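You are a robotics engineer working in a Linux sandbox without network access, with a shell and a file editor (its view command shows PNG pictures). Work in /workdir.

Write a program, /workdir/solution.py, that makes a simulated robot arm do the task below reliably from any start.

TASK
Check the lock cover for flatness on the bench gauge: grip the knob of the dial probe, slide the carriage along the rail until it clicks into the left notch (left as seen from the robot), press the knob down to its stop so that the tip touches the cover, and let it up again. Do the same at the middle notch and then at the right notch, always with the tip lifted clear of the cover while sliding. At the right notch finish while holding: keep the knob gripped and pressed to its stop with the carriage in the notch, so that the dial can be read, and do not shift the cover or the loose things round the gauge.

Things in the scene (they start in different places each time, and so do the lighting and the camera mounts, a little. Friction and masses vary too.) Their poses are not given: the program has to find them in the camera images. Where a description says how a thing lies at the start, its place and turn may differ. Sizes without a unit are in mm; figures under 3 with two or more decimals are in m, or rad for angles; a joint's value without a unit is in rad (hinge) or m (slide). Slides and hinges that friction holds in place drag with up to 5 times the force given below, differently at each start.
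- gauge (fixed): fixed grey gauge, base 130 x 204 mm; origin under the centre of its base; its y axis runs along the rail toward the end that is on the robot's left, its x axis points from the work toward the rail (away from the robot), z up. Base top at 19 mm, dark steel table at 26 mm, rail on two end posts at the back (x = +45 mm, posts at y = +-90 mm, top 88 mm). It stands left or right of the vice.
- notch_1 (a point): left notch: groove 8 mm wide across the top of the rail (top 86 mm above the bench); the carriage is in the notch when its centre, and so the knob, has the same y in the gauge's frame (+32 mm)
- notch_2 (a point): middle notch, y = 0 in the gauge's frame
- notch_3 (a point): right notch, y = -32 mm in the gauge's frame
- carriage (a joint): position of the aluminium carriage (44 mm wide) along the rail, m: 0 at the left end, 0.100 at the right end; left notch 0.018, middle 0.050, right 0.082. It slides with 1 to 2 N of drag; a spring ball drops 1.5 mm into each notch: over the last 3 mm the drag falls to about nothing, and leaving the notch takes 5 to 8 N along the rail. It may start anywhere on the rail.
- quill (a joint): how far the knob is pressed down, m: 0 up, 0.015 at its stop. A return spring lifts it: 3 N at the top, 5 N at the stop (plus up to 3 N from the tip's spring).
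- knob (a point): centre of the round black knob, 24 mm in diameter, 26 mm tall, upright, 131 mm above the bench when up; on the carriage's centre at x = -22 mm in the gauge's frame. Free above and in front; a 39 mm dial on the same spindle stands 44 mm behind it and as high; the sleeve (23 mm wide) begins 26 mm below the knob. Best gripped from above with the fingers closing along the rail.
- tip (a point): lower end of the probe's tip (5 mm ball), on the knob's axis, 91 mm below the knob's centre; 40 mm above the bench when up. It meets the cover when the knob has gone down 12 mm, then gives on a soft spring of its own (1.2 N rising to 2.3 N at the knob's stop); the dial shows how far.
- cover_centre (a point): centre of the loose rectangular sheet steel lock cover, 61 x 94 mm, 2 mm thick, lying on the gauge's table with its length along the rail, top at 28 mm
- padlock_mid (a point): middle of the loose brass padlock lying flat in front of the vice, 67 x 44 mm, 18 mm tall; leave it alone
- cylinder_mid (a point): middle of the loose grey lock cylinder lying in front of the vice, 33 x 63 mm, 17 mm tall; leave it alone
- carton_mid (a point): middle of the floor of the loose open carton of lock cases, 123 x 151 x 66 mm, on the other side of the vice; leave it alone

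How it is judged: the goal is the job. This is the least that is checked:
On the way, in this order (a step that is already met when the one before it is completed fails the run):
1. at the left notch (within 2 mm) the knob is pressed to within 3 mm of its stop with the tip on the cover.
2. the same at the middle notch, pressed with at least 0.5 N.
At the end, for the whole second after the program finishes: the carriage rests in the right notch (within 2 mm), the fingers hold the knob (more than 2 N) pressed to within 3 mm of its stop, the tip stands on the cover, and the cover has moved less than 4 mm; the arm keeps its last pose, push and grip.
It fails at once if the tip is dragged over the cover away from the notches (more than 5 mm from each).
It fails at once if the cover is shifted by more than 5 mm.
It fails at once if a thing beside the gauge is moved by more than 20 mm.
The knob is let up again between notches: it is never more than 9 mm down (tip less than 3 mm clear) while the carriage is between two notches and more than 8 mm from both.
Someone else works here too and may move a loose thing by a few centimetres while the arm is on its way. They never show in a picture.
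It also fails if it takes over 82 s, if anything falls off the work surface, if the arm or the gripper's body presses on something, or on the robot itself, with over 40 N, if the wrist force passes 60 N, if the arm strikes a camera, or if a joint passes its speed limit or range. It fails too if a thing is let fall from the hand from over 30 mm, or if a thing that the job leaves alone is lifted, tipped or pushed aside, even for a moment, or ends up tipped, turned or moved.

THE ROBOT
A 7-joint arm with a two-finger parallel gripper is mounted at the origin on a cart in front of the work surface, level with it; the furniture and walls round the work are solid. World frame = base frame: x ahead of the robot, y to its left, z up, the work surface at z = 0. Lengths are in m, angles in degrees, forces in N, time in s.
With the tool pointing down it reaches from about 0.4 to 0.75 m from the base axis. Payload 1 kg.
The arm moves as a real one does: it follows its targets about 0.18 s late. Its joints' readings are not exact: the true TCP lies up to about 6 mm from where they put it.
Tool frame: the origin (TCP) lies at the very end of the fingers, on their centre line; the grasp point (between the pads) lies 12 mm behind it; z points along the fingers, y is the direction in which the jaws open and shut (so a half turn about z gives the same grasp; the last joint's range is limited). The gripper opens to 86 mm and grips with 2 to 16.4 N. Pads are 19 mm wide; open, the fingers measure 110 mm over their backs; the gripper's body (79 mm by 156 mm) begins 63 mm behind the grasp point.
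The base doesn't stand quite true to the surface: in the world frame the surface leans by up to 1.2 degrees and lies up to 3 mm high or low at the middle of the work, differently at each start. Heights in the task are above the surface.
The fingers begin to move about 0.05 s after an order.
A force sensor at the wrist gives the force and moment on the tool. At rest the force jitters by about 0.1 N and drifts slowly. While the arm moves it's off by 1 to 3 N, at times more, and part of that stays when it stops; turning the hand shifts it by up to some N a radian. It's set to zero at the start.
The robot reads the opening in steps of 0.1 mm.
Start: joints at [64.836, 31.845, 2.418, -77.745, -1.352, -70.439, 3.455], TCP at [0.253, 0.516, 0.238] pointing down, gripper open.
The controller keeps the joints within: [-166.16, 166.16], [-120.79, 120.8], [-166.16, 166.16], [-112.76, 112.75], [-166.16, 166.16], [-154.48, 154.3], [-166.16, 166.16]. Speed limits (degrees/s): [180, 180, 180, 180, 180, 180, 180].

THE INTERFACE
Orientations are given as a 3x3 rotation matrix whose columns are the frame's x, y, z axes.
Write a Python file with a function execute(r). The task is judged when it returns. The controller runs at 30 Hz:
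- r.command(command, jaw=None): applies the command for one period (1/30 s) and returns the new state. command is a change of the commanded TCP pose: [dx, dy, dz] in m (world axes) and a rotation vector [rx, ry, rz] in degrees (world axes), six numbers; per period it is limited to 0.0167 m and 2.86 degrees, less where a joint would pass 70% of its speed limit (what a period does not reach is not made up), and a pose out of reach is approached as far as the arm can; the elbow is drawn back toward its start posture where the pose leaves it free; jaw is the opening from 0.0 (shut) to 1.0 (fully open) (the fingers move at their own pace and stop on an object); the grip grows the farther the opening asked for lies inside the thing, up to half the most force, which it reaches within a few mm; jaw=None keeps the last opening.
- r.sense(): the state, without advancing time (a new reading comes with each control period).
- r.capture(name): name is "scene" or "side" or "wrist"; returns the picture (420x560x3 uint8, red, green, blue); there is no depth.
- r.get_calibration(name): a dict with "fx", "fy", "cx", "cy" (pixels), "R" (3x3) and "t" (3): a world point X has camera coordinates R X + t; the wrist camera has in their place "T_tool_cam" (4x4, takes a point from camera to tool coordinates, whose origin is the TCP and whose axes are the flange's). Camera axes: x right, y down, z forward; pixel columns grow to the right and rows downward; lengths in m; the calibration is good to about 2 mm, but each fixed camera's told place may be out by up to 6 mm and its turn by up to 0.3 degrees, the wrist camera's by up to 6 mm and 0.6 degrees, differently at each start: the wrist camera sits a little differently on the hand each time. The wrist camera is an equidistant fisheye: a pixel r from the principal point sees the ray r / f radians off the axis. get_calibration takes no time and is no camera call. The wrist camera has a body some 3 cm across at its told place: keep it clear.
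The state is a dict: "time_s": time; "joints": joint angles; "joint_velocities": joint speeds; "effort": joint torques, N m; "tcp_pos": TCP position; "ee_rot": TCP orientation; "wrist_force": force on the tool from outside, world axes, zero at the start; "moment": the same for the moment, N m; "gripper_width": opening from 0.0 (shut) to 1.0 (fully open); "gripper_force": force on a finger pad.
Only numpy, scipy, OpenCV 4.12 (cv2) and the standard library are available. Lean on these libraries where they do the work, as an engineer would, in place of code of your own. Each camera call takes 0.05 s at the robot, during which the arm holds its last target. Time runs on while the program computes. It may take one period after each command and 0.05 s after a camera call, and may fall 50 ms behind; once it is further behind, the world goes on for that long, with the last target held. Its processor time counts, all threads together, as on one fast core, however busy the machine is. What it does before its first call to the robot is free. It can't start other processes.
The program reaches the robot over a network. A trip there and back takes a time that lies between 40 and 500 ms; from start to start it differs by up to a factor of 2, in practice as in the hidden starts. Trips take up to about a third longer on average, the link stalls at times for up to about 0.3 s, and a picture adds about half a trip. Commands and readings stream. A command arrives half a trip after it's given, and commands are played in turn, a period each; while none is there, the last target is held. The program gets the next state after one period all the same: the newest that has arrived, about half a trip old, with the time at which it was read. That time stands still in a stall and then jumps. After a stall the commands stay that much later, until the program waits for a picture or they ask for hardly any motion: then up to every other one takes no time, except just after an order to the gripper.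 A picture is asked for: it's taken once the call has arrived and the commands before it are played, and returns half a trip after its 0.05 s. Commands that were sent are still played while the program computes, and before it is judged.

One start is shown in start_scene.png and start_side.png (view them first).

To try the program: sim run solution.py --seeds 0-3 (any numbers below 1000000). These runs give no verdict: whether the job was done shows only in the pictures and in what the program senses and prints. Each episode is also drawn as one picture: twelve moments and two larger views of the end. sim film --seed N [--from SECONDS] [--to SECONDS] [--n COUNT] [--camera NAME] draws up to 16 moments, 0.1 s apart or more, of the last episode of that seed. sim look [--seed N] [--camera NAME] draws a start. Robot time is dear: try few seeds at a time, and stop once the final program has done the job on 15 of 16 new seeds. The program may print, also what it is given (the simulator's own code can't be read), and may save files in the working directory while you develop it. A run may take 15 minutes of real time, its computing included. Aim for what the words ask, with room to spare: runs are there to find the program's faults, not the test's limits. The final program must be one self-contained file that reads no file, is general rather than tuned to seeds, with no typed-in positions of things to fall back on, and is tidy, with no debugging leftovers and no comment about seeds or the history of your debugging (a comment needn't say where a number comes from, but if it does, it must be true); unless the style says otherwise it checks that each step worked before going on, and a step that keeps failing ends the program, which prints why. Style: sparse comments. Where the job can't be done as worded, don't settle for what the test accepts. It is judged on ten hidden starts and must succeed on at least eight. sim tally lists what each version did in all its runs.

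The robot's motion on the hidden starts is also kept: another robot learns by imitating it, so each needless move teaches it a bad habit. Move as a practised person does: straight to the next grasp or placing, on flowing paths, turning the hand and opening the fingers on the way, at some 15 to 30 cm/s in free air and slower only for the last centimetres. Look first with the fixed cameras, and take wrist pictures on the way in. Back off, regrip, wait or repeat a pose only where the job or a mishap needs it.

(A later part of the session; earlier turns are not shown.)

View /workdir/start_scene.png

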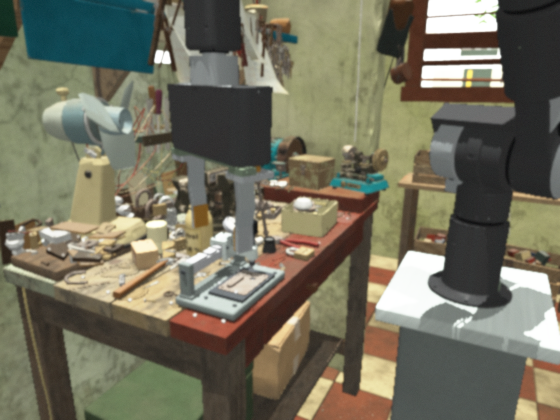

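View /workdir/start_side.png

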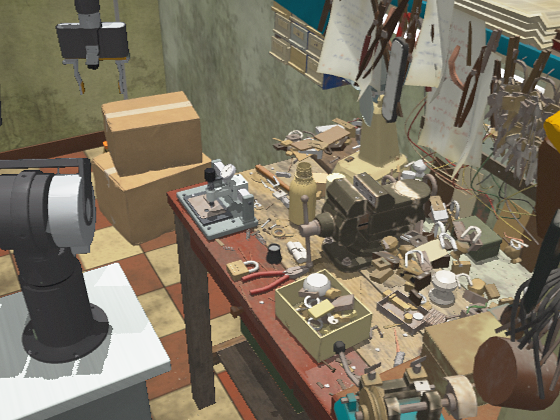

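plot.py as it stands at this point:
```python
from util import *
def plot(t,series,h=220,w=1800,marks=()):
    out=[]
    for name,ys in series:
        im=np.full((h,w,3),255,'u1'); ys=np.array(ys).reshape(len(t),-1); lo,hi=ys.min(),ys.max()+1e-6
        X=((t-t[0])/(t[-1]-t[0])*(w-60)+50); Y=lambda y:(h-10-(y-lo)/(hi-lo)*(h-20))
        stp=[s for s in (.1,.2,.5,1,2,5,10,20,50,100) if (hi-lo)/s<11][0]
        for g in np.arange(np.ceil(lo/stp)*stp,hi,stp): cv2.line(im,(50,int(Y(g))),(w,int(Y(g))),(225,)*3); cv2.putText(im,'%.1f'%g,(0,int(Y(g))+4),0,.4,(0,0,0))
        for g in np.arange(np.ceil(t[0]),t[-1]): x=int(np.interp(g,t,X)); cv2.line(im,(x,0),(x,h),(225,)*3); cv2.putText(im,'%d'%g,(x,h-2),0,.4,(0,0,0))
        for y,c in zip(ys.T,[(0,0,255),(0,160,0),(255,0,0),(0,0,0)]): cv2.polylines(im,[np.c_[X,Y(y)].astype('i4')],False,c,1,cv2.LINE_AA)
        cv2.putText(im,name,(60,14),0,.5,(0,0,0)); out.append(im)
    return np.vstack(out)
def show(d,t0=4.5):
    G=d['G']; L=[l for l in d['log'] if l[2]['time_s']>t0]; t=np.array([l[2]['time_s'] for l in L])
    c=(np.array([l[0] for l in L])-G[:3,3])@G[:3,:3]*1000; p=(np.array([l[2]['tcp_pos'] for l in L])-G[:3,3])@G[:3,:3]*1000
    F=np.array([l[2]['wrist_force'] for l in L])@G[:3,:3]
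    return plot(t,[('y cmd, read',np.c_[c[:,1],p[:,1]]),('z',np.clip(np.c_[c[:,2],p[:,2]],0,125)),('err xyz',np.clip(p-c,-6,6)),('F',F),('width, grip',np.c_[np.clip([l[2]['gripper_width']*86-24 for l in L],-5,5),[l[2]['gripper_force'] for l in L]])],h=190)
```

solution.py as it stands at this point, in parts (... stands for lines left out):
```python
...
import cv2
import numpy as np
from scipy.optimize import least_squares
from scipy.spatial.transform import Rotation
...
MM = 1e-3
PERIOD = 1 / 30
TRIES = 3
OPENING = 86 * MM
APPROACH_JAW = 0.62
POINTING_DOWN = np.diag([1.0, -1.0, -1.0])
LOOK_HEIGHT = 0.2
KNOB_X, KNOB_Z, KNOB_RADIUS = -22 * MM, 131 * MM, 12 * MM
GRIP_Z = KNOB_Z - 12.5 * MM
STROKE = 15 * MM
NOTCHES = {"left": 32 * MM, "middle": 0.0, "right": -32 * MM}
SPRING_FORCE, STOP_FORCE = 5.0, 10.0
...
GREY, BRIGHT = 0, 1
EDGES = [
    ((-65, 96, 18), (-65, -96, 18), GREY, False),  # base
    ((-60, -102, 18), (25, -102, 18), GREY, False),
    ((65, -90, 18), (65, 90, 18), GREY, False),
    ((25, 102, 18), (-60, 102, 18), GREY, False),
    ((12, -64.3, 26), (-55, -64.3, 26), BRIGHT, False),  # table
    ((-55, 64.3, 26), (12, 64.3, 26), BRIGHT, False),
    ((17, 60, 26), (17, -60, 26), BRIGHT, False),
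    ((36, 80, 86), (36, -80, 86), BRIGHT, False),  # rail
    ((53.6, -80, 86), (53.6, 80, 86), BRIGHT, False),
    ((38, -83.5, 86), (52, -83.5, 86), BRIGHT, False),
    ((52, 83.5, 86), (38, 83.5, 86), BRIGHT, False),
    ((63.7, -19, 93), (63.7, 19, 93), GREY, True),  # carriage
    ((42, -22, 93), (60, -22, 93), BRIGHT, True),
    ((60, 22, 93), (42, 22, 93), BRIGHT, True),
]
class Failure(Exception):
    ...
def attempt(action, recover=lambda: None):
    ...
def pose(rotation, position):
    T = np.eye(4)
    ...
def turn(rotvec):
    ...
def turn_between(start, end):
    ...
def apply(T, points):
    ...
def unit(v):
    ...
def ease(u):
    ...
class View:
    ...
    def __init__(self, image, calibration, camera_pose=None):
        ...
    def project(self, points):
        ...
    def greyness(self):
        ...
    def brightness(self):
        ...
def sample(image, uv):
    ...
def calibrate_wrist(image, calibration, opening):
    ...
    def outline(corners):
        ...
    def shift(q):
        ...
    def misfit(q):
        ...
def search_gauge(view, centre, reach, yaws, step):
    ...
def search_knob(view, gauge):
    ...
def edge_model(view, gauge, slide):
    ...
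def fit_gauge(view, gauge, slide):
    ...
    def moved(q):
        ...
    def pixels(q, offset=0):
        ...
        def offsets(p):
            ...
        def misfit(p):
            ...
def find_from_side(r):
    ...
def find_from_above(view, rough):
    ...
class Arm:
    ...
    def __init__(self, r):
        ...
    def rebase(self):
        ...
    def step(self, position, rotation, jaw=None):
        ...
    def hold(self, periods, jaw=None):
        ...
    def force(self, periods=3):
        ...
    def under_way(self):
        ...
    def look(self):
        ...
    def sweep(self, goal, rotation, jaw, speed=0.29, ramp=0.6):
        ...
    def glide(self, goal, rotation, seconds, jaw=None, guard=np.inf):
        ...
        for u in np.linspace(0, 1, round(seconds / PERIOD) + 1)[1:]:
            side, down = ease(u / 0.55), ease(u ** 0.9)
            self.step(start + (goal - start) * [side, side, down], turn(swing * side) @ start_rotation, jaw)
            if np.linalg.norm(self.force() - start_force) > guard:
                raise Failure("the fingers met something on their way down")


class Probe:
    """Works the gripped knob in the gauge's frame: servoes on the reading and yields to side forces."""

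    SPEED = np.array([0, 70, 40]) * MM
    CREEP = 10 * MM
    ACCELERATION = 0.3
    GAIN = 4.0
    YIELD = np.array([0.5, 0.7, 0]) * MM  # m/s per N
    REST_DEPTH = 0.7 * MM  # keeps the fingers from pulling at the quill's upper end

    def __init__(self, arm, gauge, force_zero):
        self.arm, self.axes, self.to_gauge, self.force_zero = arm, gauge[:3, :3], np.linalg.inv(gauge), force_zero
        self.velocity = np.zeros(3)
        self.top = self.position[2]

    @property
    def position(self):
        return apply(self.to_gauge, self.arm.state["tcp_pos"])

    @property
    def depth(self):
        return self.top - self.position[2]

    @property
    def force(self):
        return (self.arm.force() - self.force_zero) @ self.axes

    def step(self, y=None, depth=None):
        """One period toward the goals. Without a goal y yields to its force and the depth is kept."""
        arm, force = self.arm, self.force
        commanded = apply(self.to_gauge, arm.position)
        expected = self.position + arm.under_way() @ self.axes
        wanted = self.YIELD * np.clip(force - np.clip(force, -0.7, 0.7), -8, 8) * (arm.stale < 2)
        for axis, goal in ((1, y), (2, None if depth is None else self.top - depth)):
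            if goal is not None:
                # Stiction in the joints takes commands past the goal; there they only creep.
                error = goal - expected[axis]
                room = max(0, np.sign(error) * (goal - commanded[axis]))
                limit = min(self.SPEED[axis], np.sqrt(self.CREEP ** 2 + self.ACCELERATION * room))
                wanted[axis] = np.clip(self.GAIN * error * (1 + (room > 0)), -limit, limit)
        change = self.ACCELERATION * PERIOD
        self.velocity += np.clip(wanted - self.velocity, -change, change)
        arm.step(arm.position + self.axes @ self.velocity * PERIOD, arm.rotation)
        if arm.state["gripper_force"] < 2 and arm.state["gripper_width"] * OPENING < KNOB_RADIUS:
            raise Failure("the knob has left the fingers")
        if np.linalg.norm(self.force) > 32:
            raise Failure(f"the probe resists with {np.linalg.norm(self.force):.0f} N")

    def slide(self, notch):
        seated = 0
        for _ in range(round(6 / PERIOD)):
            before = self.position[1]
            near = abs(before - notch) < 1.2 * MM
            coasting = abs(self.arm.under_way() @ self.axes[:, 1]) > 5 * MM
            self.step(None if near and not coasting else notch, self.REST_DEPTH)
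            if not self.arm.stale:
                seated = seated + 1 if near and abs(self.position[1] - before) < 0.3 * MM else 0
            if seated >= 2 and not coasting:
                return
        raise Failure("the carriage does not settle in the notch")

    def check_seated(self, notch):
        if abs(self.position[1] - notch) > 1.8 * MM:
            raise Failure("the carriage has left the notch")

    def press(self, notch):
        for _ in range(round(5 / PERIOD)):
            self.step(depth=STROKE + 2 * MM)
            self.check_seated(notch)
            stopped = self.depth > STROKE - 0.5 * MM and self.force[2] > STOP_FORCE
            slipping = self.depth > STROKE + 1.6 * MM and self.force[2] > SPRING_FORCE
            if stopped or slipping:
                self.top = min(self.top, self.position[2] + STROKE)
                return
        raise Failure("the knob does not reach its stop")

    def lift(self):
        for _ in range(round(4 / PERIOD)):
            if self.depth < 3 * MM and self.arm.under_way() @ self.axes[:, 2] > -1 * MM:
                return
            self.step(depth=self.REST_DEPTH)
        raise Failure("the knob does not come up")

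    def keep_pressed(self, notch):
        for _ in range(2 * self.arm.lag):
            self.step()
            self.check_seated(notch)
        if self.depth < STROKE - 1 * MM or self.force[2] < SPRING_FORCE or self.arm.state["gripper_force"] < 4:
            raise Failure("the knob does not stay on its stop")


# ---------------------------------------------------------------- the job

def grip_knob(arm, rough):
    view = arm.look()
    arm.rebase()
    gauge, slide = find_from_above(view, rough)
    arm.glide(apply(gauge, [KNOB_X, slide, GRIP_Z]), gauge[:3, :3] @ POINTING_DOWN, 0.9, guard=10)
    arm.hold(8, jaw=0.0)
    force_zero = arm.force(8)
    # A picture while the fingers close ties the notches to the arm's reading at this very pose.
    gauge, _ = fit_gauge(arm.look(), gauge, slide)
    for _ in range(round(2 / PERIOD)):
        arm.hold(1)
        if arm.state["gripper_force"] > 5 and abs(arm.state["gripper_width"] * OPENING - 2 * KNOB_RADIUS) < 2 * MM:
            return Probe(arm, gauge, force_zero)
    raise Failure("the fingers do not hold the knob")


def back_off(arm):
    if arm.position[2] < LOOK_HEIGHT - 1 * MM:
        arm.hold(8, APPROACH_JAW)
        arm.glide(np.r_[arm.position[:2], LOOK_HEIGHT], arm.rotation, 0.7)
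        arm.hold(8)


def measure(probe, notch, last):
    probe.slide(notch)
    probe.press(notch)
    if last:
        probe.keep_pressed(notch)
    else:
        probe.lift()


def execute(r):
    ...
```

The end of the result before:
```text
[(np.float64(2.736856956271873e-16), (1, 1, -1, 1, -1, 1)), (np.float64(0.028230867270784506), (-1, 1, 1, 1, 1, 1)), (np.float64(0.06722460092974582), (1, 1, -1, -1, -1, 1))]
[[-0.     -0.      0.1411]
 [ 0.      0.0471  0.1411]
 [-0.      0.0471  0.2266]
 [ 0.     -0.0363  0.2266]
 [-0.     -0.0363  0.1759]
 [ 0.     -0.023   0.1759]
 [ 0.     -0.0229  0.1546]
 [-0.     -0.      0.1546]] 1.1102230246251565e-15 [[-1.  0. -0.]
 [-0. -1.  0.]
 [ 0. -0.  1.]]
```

```bash
cd /workdir; cat > kin2.py <<'E'
from plot import *
AX,O,RE=pickle.load(open('data/kin','rb'))
Q0=np.radians([64.836,31.845,2.418,-77.745,-1.352,-70.439,3.455])
def fk(q):
    R=np.eye(3);p=O[0].copy();Z=[];P=[]
    for i in range(7):
        Z.append(R@AX[i]);P.append(p.copy());R=R@Rot.from_rotvec(AX[i]*q[i]).as_matrix();p=p+R@O[i+1]
    return p,R@RE,np.r_[np.cross(Z,p-np.array(P)).T,np.array(Z).T]
def cmdq(d,k):
    q=Q0.copy();out=[];L=d['log'];p0,R0,_=fk(Q0);dR=R0.T@L[0][1]
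    R_off=R0@L[0][1].T
    for l in L:
        for it in range(2):
            p,R,J=fk(q);Jp=np.linalg.pinv(J);e=np.r_[l[0]-p,Rot.from_matrix(R_off@l[1]@R.T).as_rotvec()]
            q=q+Jp@e+(it==0)*k*(np.eye(7)-Jp@J)@(Q0-q)
        out.append(q)
    return np.array(out)
if __name__=='__main__':
  D=load('data/f_*')
  for k in (.005,.01,.015,.02,.03):
    print(k,[np.degrees(cmdq(d,k)[[110,160,300,500],2]-np.radians([d['log'][i+8][2]['joints'][2] for i in (110,160,300,500)])) for d in D])
  for d in D: print([round(l[2]['joints'][2],2) for l in d['log'][::15]])
E
python3 kin2.py
```

```text
0.005 [array([-4.9091, -5.8947, -6.7094, -7.3463]), array([ -8.6994, -11.1901, -12.1969, -11.8759])]
0.01 [array([-4.9419, -5.9042, -6.6593, -7.331 ]), array([ -8.3418, -10.544 , -11.4552, -11.5167])]
0.015 [array([-4.9628, -5.9005, -6.628 , -7.3351]), array([ -8.0705, -10.1252, -11.2307, -11.4398])]
0.02 [array([-4.9757, -5.8913, -6.6095, -7.3421]), array([ -7.864 ,  -9.8398, -11.1621, -11.3968])]
0.03 [array([-4.9872, -5.869 , -6.591 , -7.3551]), array([ -7.5848,  -9.4803, -11.1365, -11.3363])]
[np.float64(2.5), np.float64(2.5), np.float64(1.04), np.float64(-2.31), np.float64(-6.48), np.float64(-9.78), np.float64(-11.22), np.float64(-11.26), np.float64(-9.48), np.float64(-8.99), np.float64(-7.67), np.float64(-6.97), np.float64(-6.82), np.float64(-6.74), np.float64(-6.62), np.float64(-6.45), np.float64(-6.36), np.float64(-6.23), np.float64(-5.91), np.float64(-5.75), np.float64(-5.68), np.float64(-5.65), np.float64(-5.57), np.float64(-5.54), np.float64(-5.62), np.float64(-5.62), np.float64(-5.69), np.float64(-5.61), np.float64(-5.47), np.float64(-5.4), np.float64(-5.4), np.float64(-5.41), np.float64(-5.43), np.float64(-5.21), np.float64(-5.29), np.float64(-5.3), np.float64(-5.35), np.float64(-5.36), np.float64(-5.25)]
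[np.float64(2.51), np.float64(2.51), np.float64(0.28), np.float64(-4.56), np.float64(-10.9), np.float64(-15.71), np.float64(-17.57), np.float64(-16.86), np.float64(-13.64), np.float64(-12.61), np.float64(-10.6), np.float64(-9.59), np.float64(-9.03), np.float64(-8.6), np.float64(-8.31), np.float64(-8.08), np.float64(-8.01), np.float64(-7.95), np.float64(-7.91), np.float64(-7.9), np.float64(-7.82), np.float64(-7.78), np.float64(-7.69), np.float64(-7.63), np.float64(-7.62), np.float64(-7.59), np.float64(-7.55), np.float64(-7.17), np.float64(-7.15), np.float64(-7.0), np.float64(-6.85), np.float64(-6.76), np.float64(-6.59), np.float64(-6.5), np.float64(-6.48), np.float64(-6.47), np.float64(-6.34), np.float64(-6.22), np.float64(-5.9), np.float64(-5.72), np.float64(-5.61), np.float64(-5.48), np.float64(-5.33)]
```

```bash
cd /workdir; cat > jp.py <<'E'
from kin2 import *
import sys
def jplot(d,t0):
    L=[l for l in d['log'] if l[2]['time_s']>t0];t=np.array([l[2]['time_s'] for l in L]);G=d['G']
    Q=np.array([l[2]['joints'] for l in L]);T=np.array([l[2]['effort'] for l in L]);F=np.array([l[2]['wrist_force'] for l in L])-d['F0']
    c=(np.array([l[0] for l in L])-G[:3,3])@G[:3,:3]*1000; p=(np.array([l[2]['tcp_pos'] for l in L])-G[:3,3])@G[:3,:3]*1000
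    c=np.r_[np.tile(c[0],(9,1)),c[:-9]]
    print(fk(np.radians(Q[-1]))[2][:3].T@G[:3,:3])
    return plot(t,[('F',F@G[:3,:3]),('cmd(lagged)-read',np.clip(c-p,-9,9)),('effort j1 j3 j5',T[:,[0,2,4]]),('pos j1 j3 j5 (rate deg/s)',np.clip(np.array([l[2]['joint_velocities'] for l in L])[:,[0,2,4]],-2,2)),('effort j2/3 j4 j6',(T[:,[1,3,5]]-T[:,[1,3,5]].mean(0))/[3,1,1])],h=190)
if __name__=='__main__':
  D=load('data/h_*')[-2:]
  cv2.imwrite('m.png',np.vstack([jplot(d,t) for d,t in zip(D,(3.5,5.5))]))
E
python3 jp.py
```

View /workdir/m.png

```text
[[-0.0409  0.4871 -0.0116]
 [-0.1932 -0.0465 -0.4793]
 [ 0.0224  0.5179 -0.0936]
 [ 0.5696  0.0804  0.2296]
 [-0.0409  0.204  -0.0316]
 [ 0.3091  0.0101  0.0006]
 [-0.     -0.      0.    ]]
[[ 0.1434  0.4759 -0.0019]
 [-0.19    0.0318 -0.4907]
 [ 0.2102  0.4813 -0.0917]
 [ 0.552  -0.128   0.2362]
 [ 0.0335  0.2149 -0.0337]
 [ 0.2946 -0.0938 -0.0028]
 [-0.     -0.      0.    ]]
```

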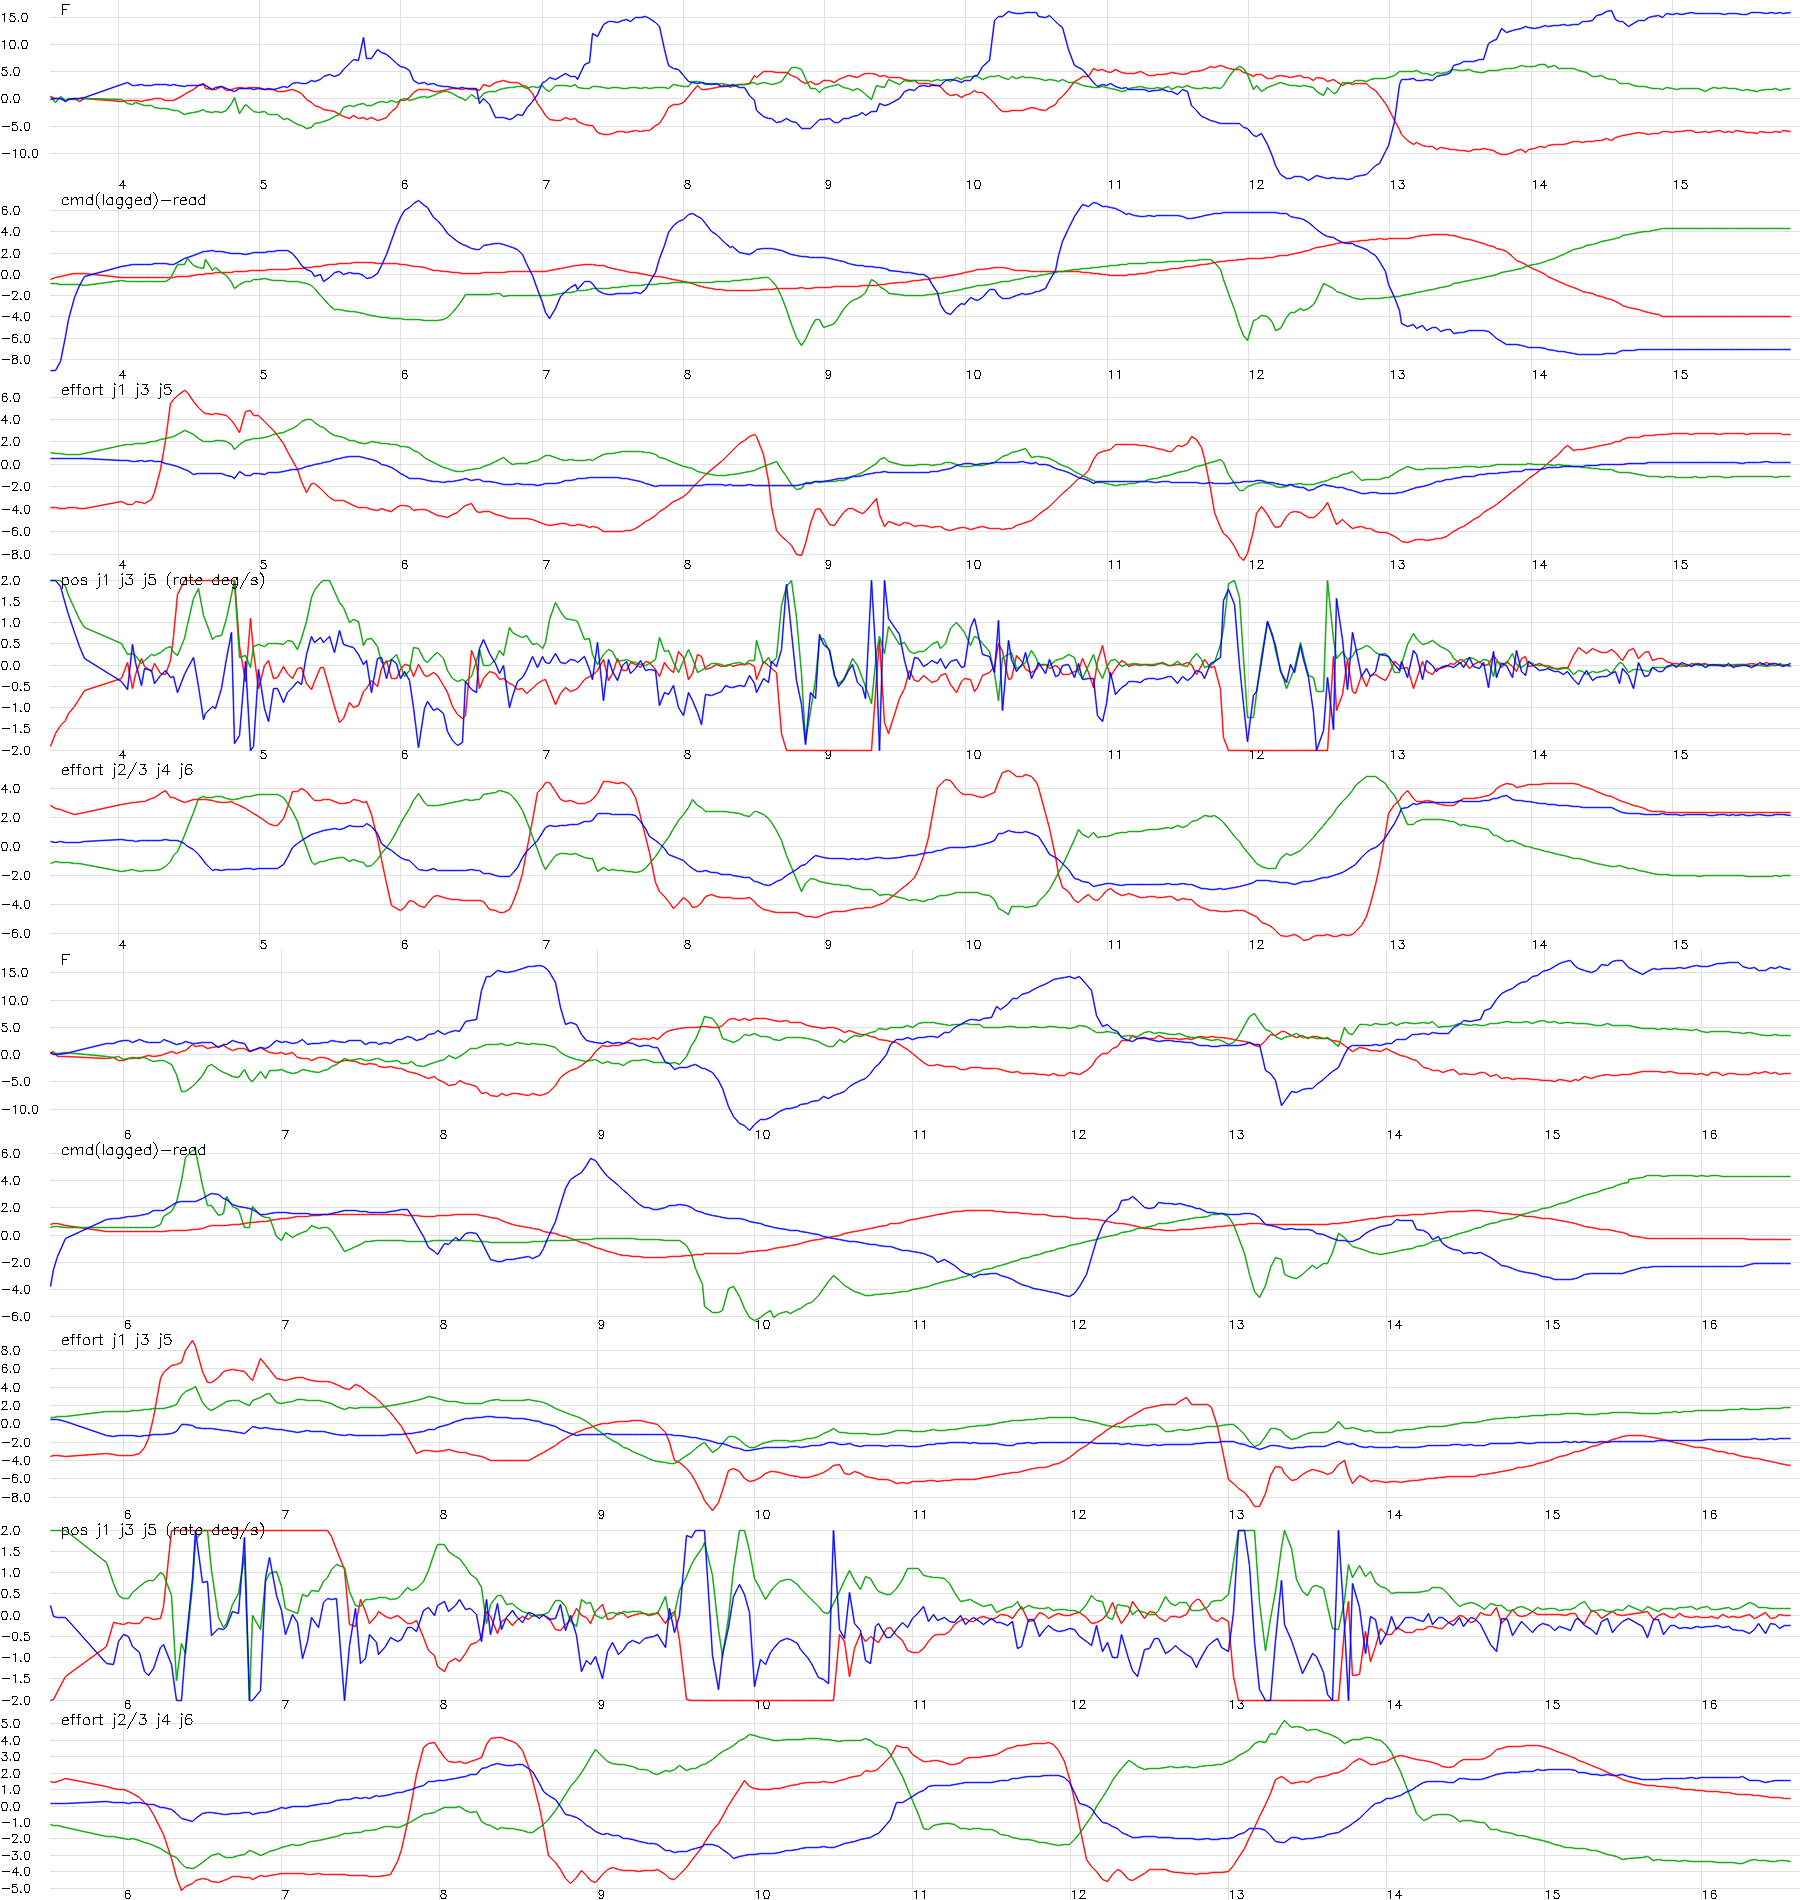

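```bash
cd /workdir; python3 - <<'E'
s=open('solution.py').read()
a=s.index('class Probe:'); b=s.index('# ---------------------------------------------------------------- the job')
s=s[:a]+'''class Probe:
    """Works the gripped knob in the gauge's frame: servoes on the reading and yields to side forces."""

    SPEED = np.array([0, 70, 40]) * MM
    CREEP = 10 * MM
    ACCELERATION = 0.3
    GAIN = 4.0
    YIELD = np.array([0.5, 1.8, 1.5]) * MM  # m/s per N
    REST_DEPTH = 1.5 * MM  # keeps the fingers from pulling at the quill's upper end
    SLACK = 3 * MM  # taken back in a notch, or the joints' stiction keeps pushing along the rail

    def __init__(self, arm, gauge, force_zero):
        self.arm, self.axes, self.to_gauge, self.force_zero = arm, gauge[:3, :3], np.linalg.inv(gauge), force_zero
        self.velocity = np.zeros(3)
        self.slack = 0.0
        self.top = self.position[2]

    @property
    def position(self):
        return apply(self.to_gauge, self.arm.state["tcp_pos"])

    @property
    def depth(self):
        return self.top - self.position[2]

    @property
    def force(self):
        return (self.arm.force() - self.force_zero) @ self.axes

    @property
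    def under_way(self):
        return self.arm.under_way() @ self.axes

    def toward(self, axis, goal):
        """Speed that brings the reading to goal. Stiction takes the command past it, but only at a creep."""
        error = goal - self.position[axis] - self.under_way[axis]
        room = max(0, np.sign(error) * (goal - apply(self.to_gauge, self.arm.position)[axis]))
        limit = min(self.SPEED[axis], np.sqrt(self.CREEP ** 2 + self.ACCELERATION * room))
        return np.clip(self.GAIN * error * (2 if room else 1), -limit, limit)

    def yielding(self, axis, low, high):
        """Speed that brings the force back between low and high."""
        excess = self.force[axis] - np.clip(self.force[axis], low, high)
        return 0.0 if self.arm.stale > 1 else self.YIELD[axis] * np.clip(excess, -6, 6)

    def stay_seated(self):
        speed = np.clip(self.slack / PERIOD, -1.5 * self.CREEP, 1.5 * self.CREEP)
        self.slack -= speed * PERIOD
        return speed + self.yielding(1, -1, 1)

    def stay_up(self):
        if self.force[2] < -1:
            self.top = self.position[2]
        return self.toward(2, self.top - self.REST_DEPTH) + self.yielding(2, 0, np.inf)

    def step(self, along, up):
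        arm, change = self.arm, self.ACCELERATION * PERIOD
        self.velocity += np.clip([self.yielding(0, -1, 1), along, up] - self.velocity, -change, change)
        arm.step(arm.position + self.axes @ self.velocity * PERIOD, arm.rotation)
        if self.force[2] > STOP_FORCE and self.depth > STROKE:
            self.top = self.position[2] + STROKE
        if arm.state["gripper_width"] * OPENING < KNOB_RADIUS:
            raise Failure("the knob has left the fingers")
        if np.linalg.norm(self.force) > 32:
            raise Failure(f"the probe resists with {np.linalg.norm(self.force):.0f} N")

    def slide(self, notch):
        travel = notch - self.position[1]
        seated = 0
        for _ in range(round(6 / PERIOD)):
            before = self.position[1]
            near = abs(before - notch) < 1.2 * MM and abs(self.under_way[1]) < 6 * MM
            self.step(0.0 if near else self.toward(1, notch), self.stay_up())
            if not self.arm.stale:
                seated = seated + 1 if near and abs(self.position[1] - before) < 0.3 * MM else 0
            if seated >= 2:
                self.slack = -np.clip(travel, -self.SLACK, self.SLACK)
                return
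        raise Failure("the carriage does not settle in the notch")

    def check_seated(self, notch):
        if abs(self.position[1] - notch) > 1.7 * MM:
            raise Failure("the carriage has left the notch")

    def press(self, notch):
        for _ in range(round(5 / PERIOD)):
            self.step(self.stay_seated(), min(self.toward(2, self.top - STROKE), -4 * MM))
            self.check_seated(notch)
            stopped = self.depth > STROKE - 1 * MM and self.force[2] > STOP_FORCE
            slipping = self.depth > STROKE + 2.5 * MM and self.force[2] > SPRING_FORCE
            if stopped or slipping:
                self.top = self.position[2] + STROKE
                return
        raise Failure("the knob does not reach its stop")

    def lift(self):
        for _ in range(round(4 / PERIOD)):
            if self.depth < 3.5 * MM and self.under_way[2] > -1 * MM:
                return
            self.step(self.stay_seated(), self.stay_up())
        raise Failure("the knob does not come up")

    def keep_pressed(self, notch):
        """Settle the push, so that the arm can be left standing."""
        for period in range(round(2 / PERIOD)):
            self.step(self.stay_seated(), self.yielding(2, STOP_FORCE, STOP_FORCE + 3))
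            self.check_seated(notch)
            if period > self.arm.lag and abs(self.force[1]) < 2.5 and self.force[2] > STOP_FORCE:
                break
        if self.depth < STROKE - 1 * MM or self.force[2] < SPRING_FORCE or self.arm.state["gripper_force"] < 4:
            raise Failure("the knob does not stay on its stop")


'''+s[b:]
s=s.replace("5.0, 10.0","5.0, 9.5")
open('solution.py','w').write(s)
E
cat > rep.py <<'E'
from plot import *
import sys, solution as S
n=int(sys.argv[1]); D=load('data/h_*')[-n:]; I=[]
for d in D:
    if 'G' not in d: print('no grip'); continue
    G=d['G'];L=d['log'];tag=np.array([l[3] for l in L]);p=(np.array([l[2]['tcp_pos'] for l in L])-G[:3,3])@G[:3,:3]*1000
    F=(np.array([l[2]['wrist_force'] for l in L])-d['F0'])@G[:3,:3]; pr=np.isin(tag,['press','lift','keep_pressed','after']); sl=tag=='slide'
    dy=np.abs(p[:,1,None]-[32,0,-32]).min(1); af=tag=='after'; top=p[sl][0,2]
    im,s,_=d['pics'][-1]; I.append(im[80:350,130:370,::-1])
    print(G[:2,3].round(2),'y0 %.0f'%p[sl][0,1],'t %.1f'%L[-37][2]['time_s'],'pressFy %.1f..%.1f dy %.1f'%(F[pr,1].min(),F[pr,1].max(),dy[pr].max()),'Fz %.1f..%.1f'%(F[pr|sl,2].min(),F[pr,2].max()),'Fx %.0f'%abs(F[pr,0]).max(),'slideFy %.1f depth %.1f'%(abs(F[sl,1]).max(),top-p[sl&(dy>3),2].min()),'after Fy %.1f Fz %.1f..%.1f z %.1f'%(abs(F[af,1]).max(),F[af,2].min(),F[af,2].max(),p[-1,2]),'ev',len(d['ev']))
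while len(I)%4: I.append(I[0]*0)
cv2.imwrite('m2.png',np.vstack([np.hstack(I[i:i+4]) for i in range(0,len(I),4)]))
def sh(d):
    G=d['G'];L=[l for l in d['log'] if l[3] not in('sweep',)];t=np.array([l[2]['time_s'] for l in L])
    c=(np.array([l[0] for l in L])-G[:3,3])@G[:3,:3]*1000; p=(np.array([l[2]['tcp_pos'] for l in L])-G[:3,3])@G[:3,:3]*1000
    F=(np.array([l[2]['wrist_force'] for l in L])-d['F0'])@G[:3,:3]
    return plot(t,[('y',np.c_[c[:,1],p[:,1]]),('z',np.clip(np.c_[c[:,2],p[:,2]],0,125)),('F',F)],h=160)
cv2.imwrite('m.png',np.vstack([sh(d) for d in D[-4:] if 'G' in d]))
E
cat solution.py tail.txt > dev.py && sim run dev.py --seeds 0-3 | grep -E "seed.*ran|Try|Stop|peaks|lag|rror"; python3 rep.py 4
```

View /workdir/m.png

```text
seed 0: ran (15.97 s)
  peaks (forces smoothed over 0.04 s; joint_speed as a share of its limit): {'wrist_N': 16.32, 'joint_speed': 0.13}
    lag 9 zero [ 1.  -0.6 -0.8] gauge [0.457 0.238 0.003]
seed 1: ran (18.95 s)
  peaks (forces smoothed over 0.04 s; joint_speed as a share of its limit): {'wrist_N': 17.93, 'joint_speed': 0.17}
    lag 9 zero [-1.4  0.1  0.3] gauge [ 0.453 -0.237 -0.003]
seed 2: ran (22.87 s)
  peaks (forces smoothed over 0.04 s; joint_speed as a share of its limit): {'wrist_N': 16.22, 'joint_speed': 0.17}
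    Trying again: the carriage has left the notch
    Trying again: the carriage has left the notch
    lag 10 zero [-0.9 -0.1 -0.1] gauge [ 0.456 -0.228 -0.007]
seed 3: ran (19.58 s)
  peaks (forces smoothed over 0.04 s; joint_speed as a share of its limit): {'wrist_N': 17.0, 'joint_speed': 0.17}
    lag 9 zero [ 0.2 -0.5 -0.8] gauge [ 0.462 -0.237 -0.006]
[0.46 0.24] y0 12 t 13.2 pressFy -4.3..4.8 dy 0.8 Fz -2.8..16.9 Fx 6 slideFy 6.1 depth 2.5 after Fy 1.1 Fz 15.1..16.5 z 102.1 ev 9
[ 0.45 -0.24] y0 -33 t 16.2 pressFy -4.1..6.1 dy 0.7 Fz -8.6..16.8 Fx 6 slideFy 7.8 depth 3.0 after Fy 1.1 Fz 14.8..16.8 z 101.0 ev 9
[ 0.46 -0.24] y0 -47 t 16.8 pressFy -6.3..6.4 dy 0.7 Fz -6.5..16.9 Fx 5 slideFy 7.9 depth 2.6 after Fy 1.4 Fz 14.4..16.9 z 99.9 ev 9
[ 0.46 -0.23] y0 -37 t 20.0 pressFy -4.9..4.9 dy 6.0 Fz -8.5..15.8 Fx 5 slideFy 5.8 depth 3.6 after Fy 1.8 Fz 13.0..15.8 z 99.6 ev 13
```

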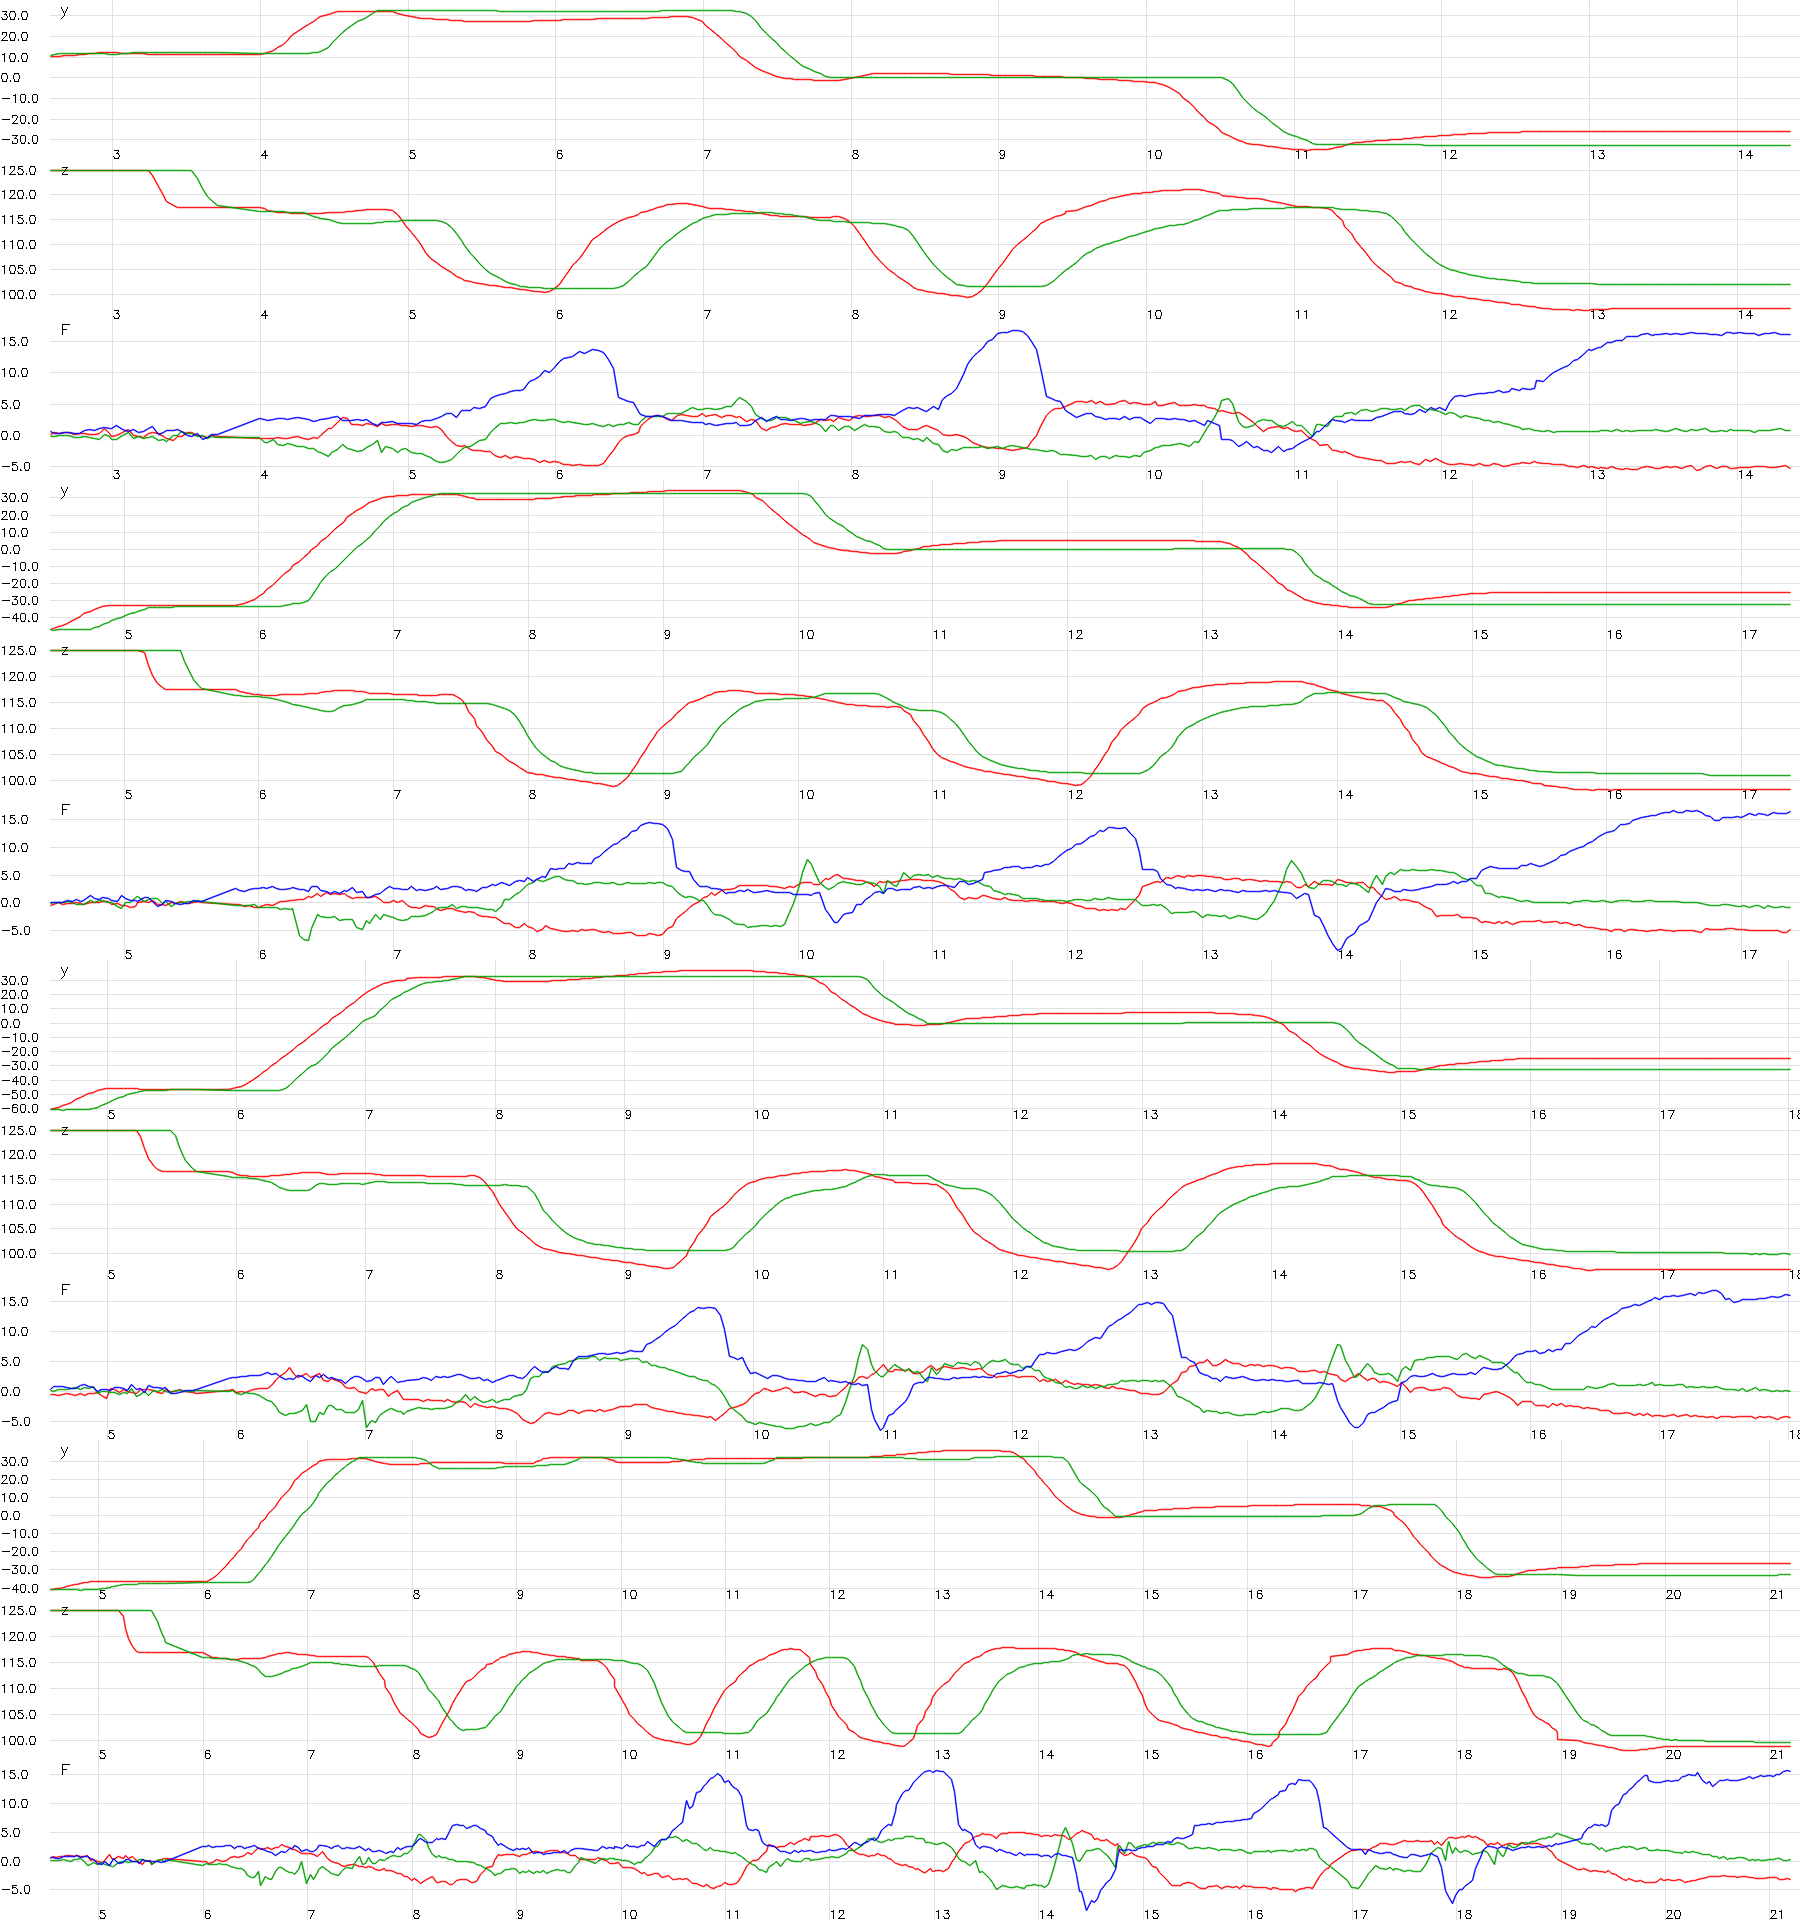

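```bash
cd /workdir; cat > kin3.py <<'E'
from kin2 import *
from scipy.optimize import least_squares
def rv(w):
    return cv2.Rodrigues(np.asarray(w,float))[0]
def fk(q):
    R=np.eye(3);p=O[0].copy();Z=[];P=[]
    for i in range(7):
        Z.append(R@AX[i]);P.append(p);R=R@rv(AX[i]*q[i]);p=p+R@O[i+1]
    return p,R@RE,np.r_[np.cross(Z,p-np.array(P)).T,np.array(Z).T]
def cmdq(d,w,n=None):
    q=Q0.copy();out=[];L=d['log'][:n];p,R,J=fk(Q0);pp,RR=L[0][0],L[0][1];pc,Rc=p,R;prev=None
    for l in L:
        dp=l[0]-pp;dR=l[1]@RR.T
        if prev=='sweep' and l[3]=='glide': dp=dp*0;dR=np.eye(3)
        prev=l[3];pp,RR=l[0],l[1];pc=pc+dp;Rc=dR@Rc
        for it in range(2):
            p,R,J=fk(q);Jp=J.T@np.linalg.inv(J@J.T);e=np.r_[pc-p,cv2.Rodrigues(Rc@R.T)[0].ravel()]
            q=q+Jp@e+(it==0)*(np.eye(7)-Jp@J)@(w*(Q0-q))
        out.append(q)
    return np.array(out)
if __name__=='__main__':
  D=load('data/e_*')[:3]
  for d in D: d['log']=[l+('',) for l in d['log']]
  def f(w): return np.concatenate([np.degrees(cmdq(d,w))[:-8:3,2]-np.array([l[2]['joints'][2] for l in d['log']])[8::3] for d in D])
  r=least_squares(f,np.full(7,.02),diff_step=1e-3,max_nfev=12); print(r.x,np.abs(r.fun).max(),r.fun.std())
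  for w in ([0,.03,.03,.03,.03,.03,0],[0,0,.03,0,0,0,0],[0,.03,.03,.03,.03,.03,.03],[0,.03,.03,.03,0,0,0]): print(w,f(np.array(w)).std())
  print(r.fun[:70].round(2))
E
python3 kin3.py
```

```text
[-0.0002 -0.0313 -0.0121  0.0112  0.1106  0.0979 -0.0007] 0.8308830562413139 0.2212733224854933
[0, 0.03, 0.03, 0.03, 0.03, 0.03, 0] 1.5208235805526593
[0, 0, 0.03, 0, 0, 0, 0] 2.162780252065652
[0, 0.03, 0.03, 0.03, 0.03, 0.03, 0.03] 5.185493216684139
[0, 0.03, 0.03, 0.03, 0, 0, 0] 0.8058523629791264
[-0.07 -0.09 -0.16 -0.19 -0.13 -0.08 -0.07 -0.06 -0.08 -0.22 -0.11 -0.12 -0.13 -0.22 -0.14 -0.15 -0.23 -0.14 -0.13 -0.12 -0.11 -0.14 -0.11 -0.04 -0.01  0.02
  0.05  0.08  0.11  0.21  0.41  0.51  0.38  0.3   0.27  0.24  0.23  0.22 -0.34 -0.08  0.07  0.13  0.14  0.15  0.11  0.09  0.08  0.09  0.1   0.07 -0.3  -0.15
 -0.04  0.    0.    0.01 -0.01 -0.04 -0.06 -0.07 -0.09 -0.11 -0.39 -0.08 -0.1  -0.14 -0.25 -0.25 -0.14 -0.14]
```

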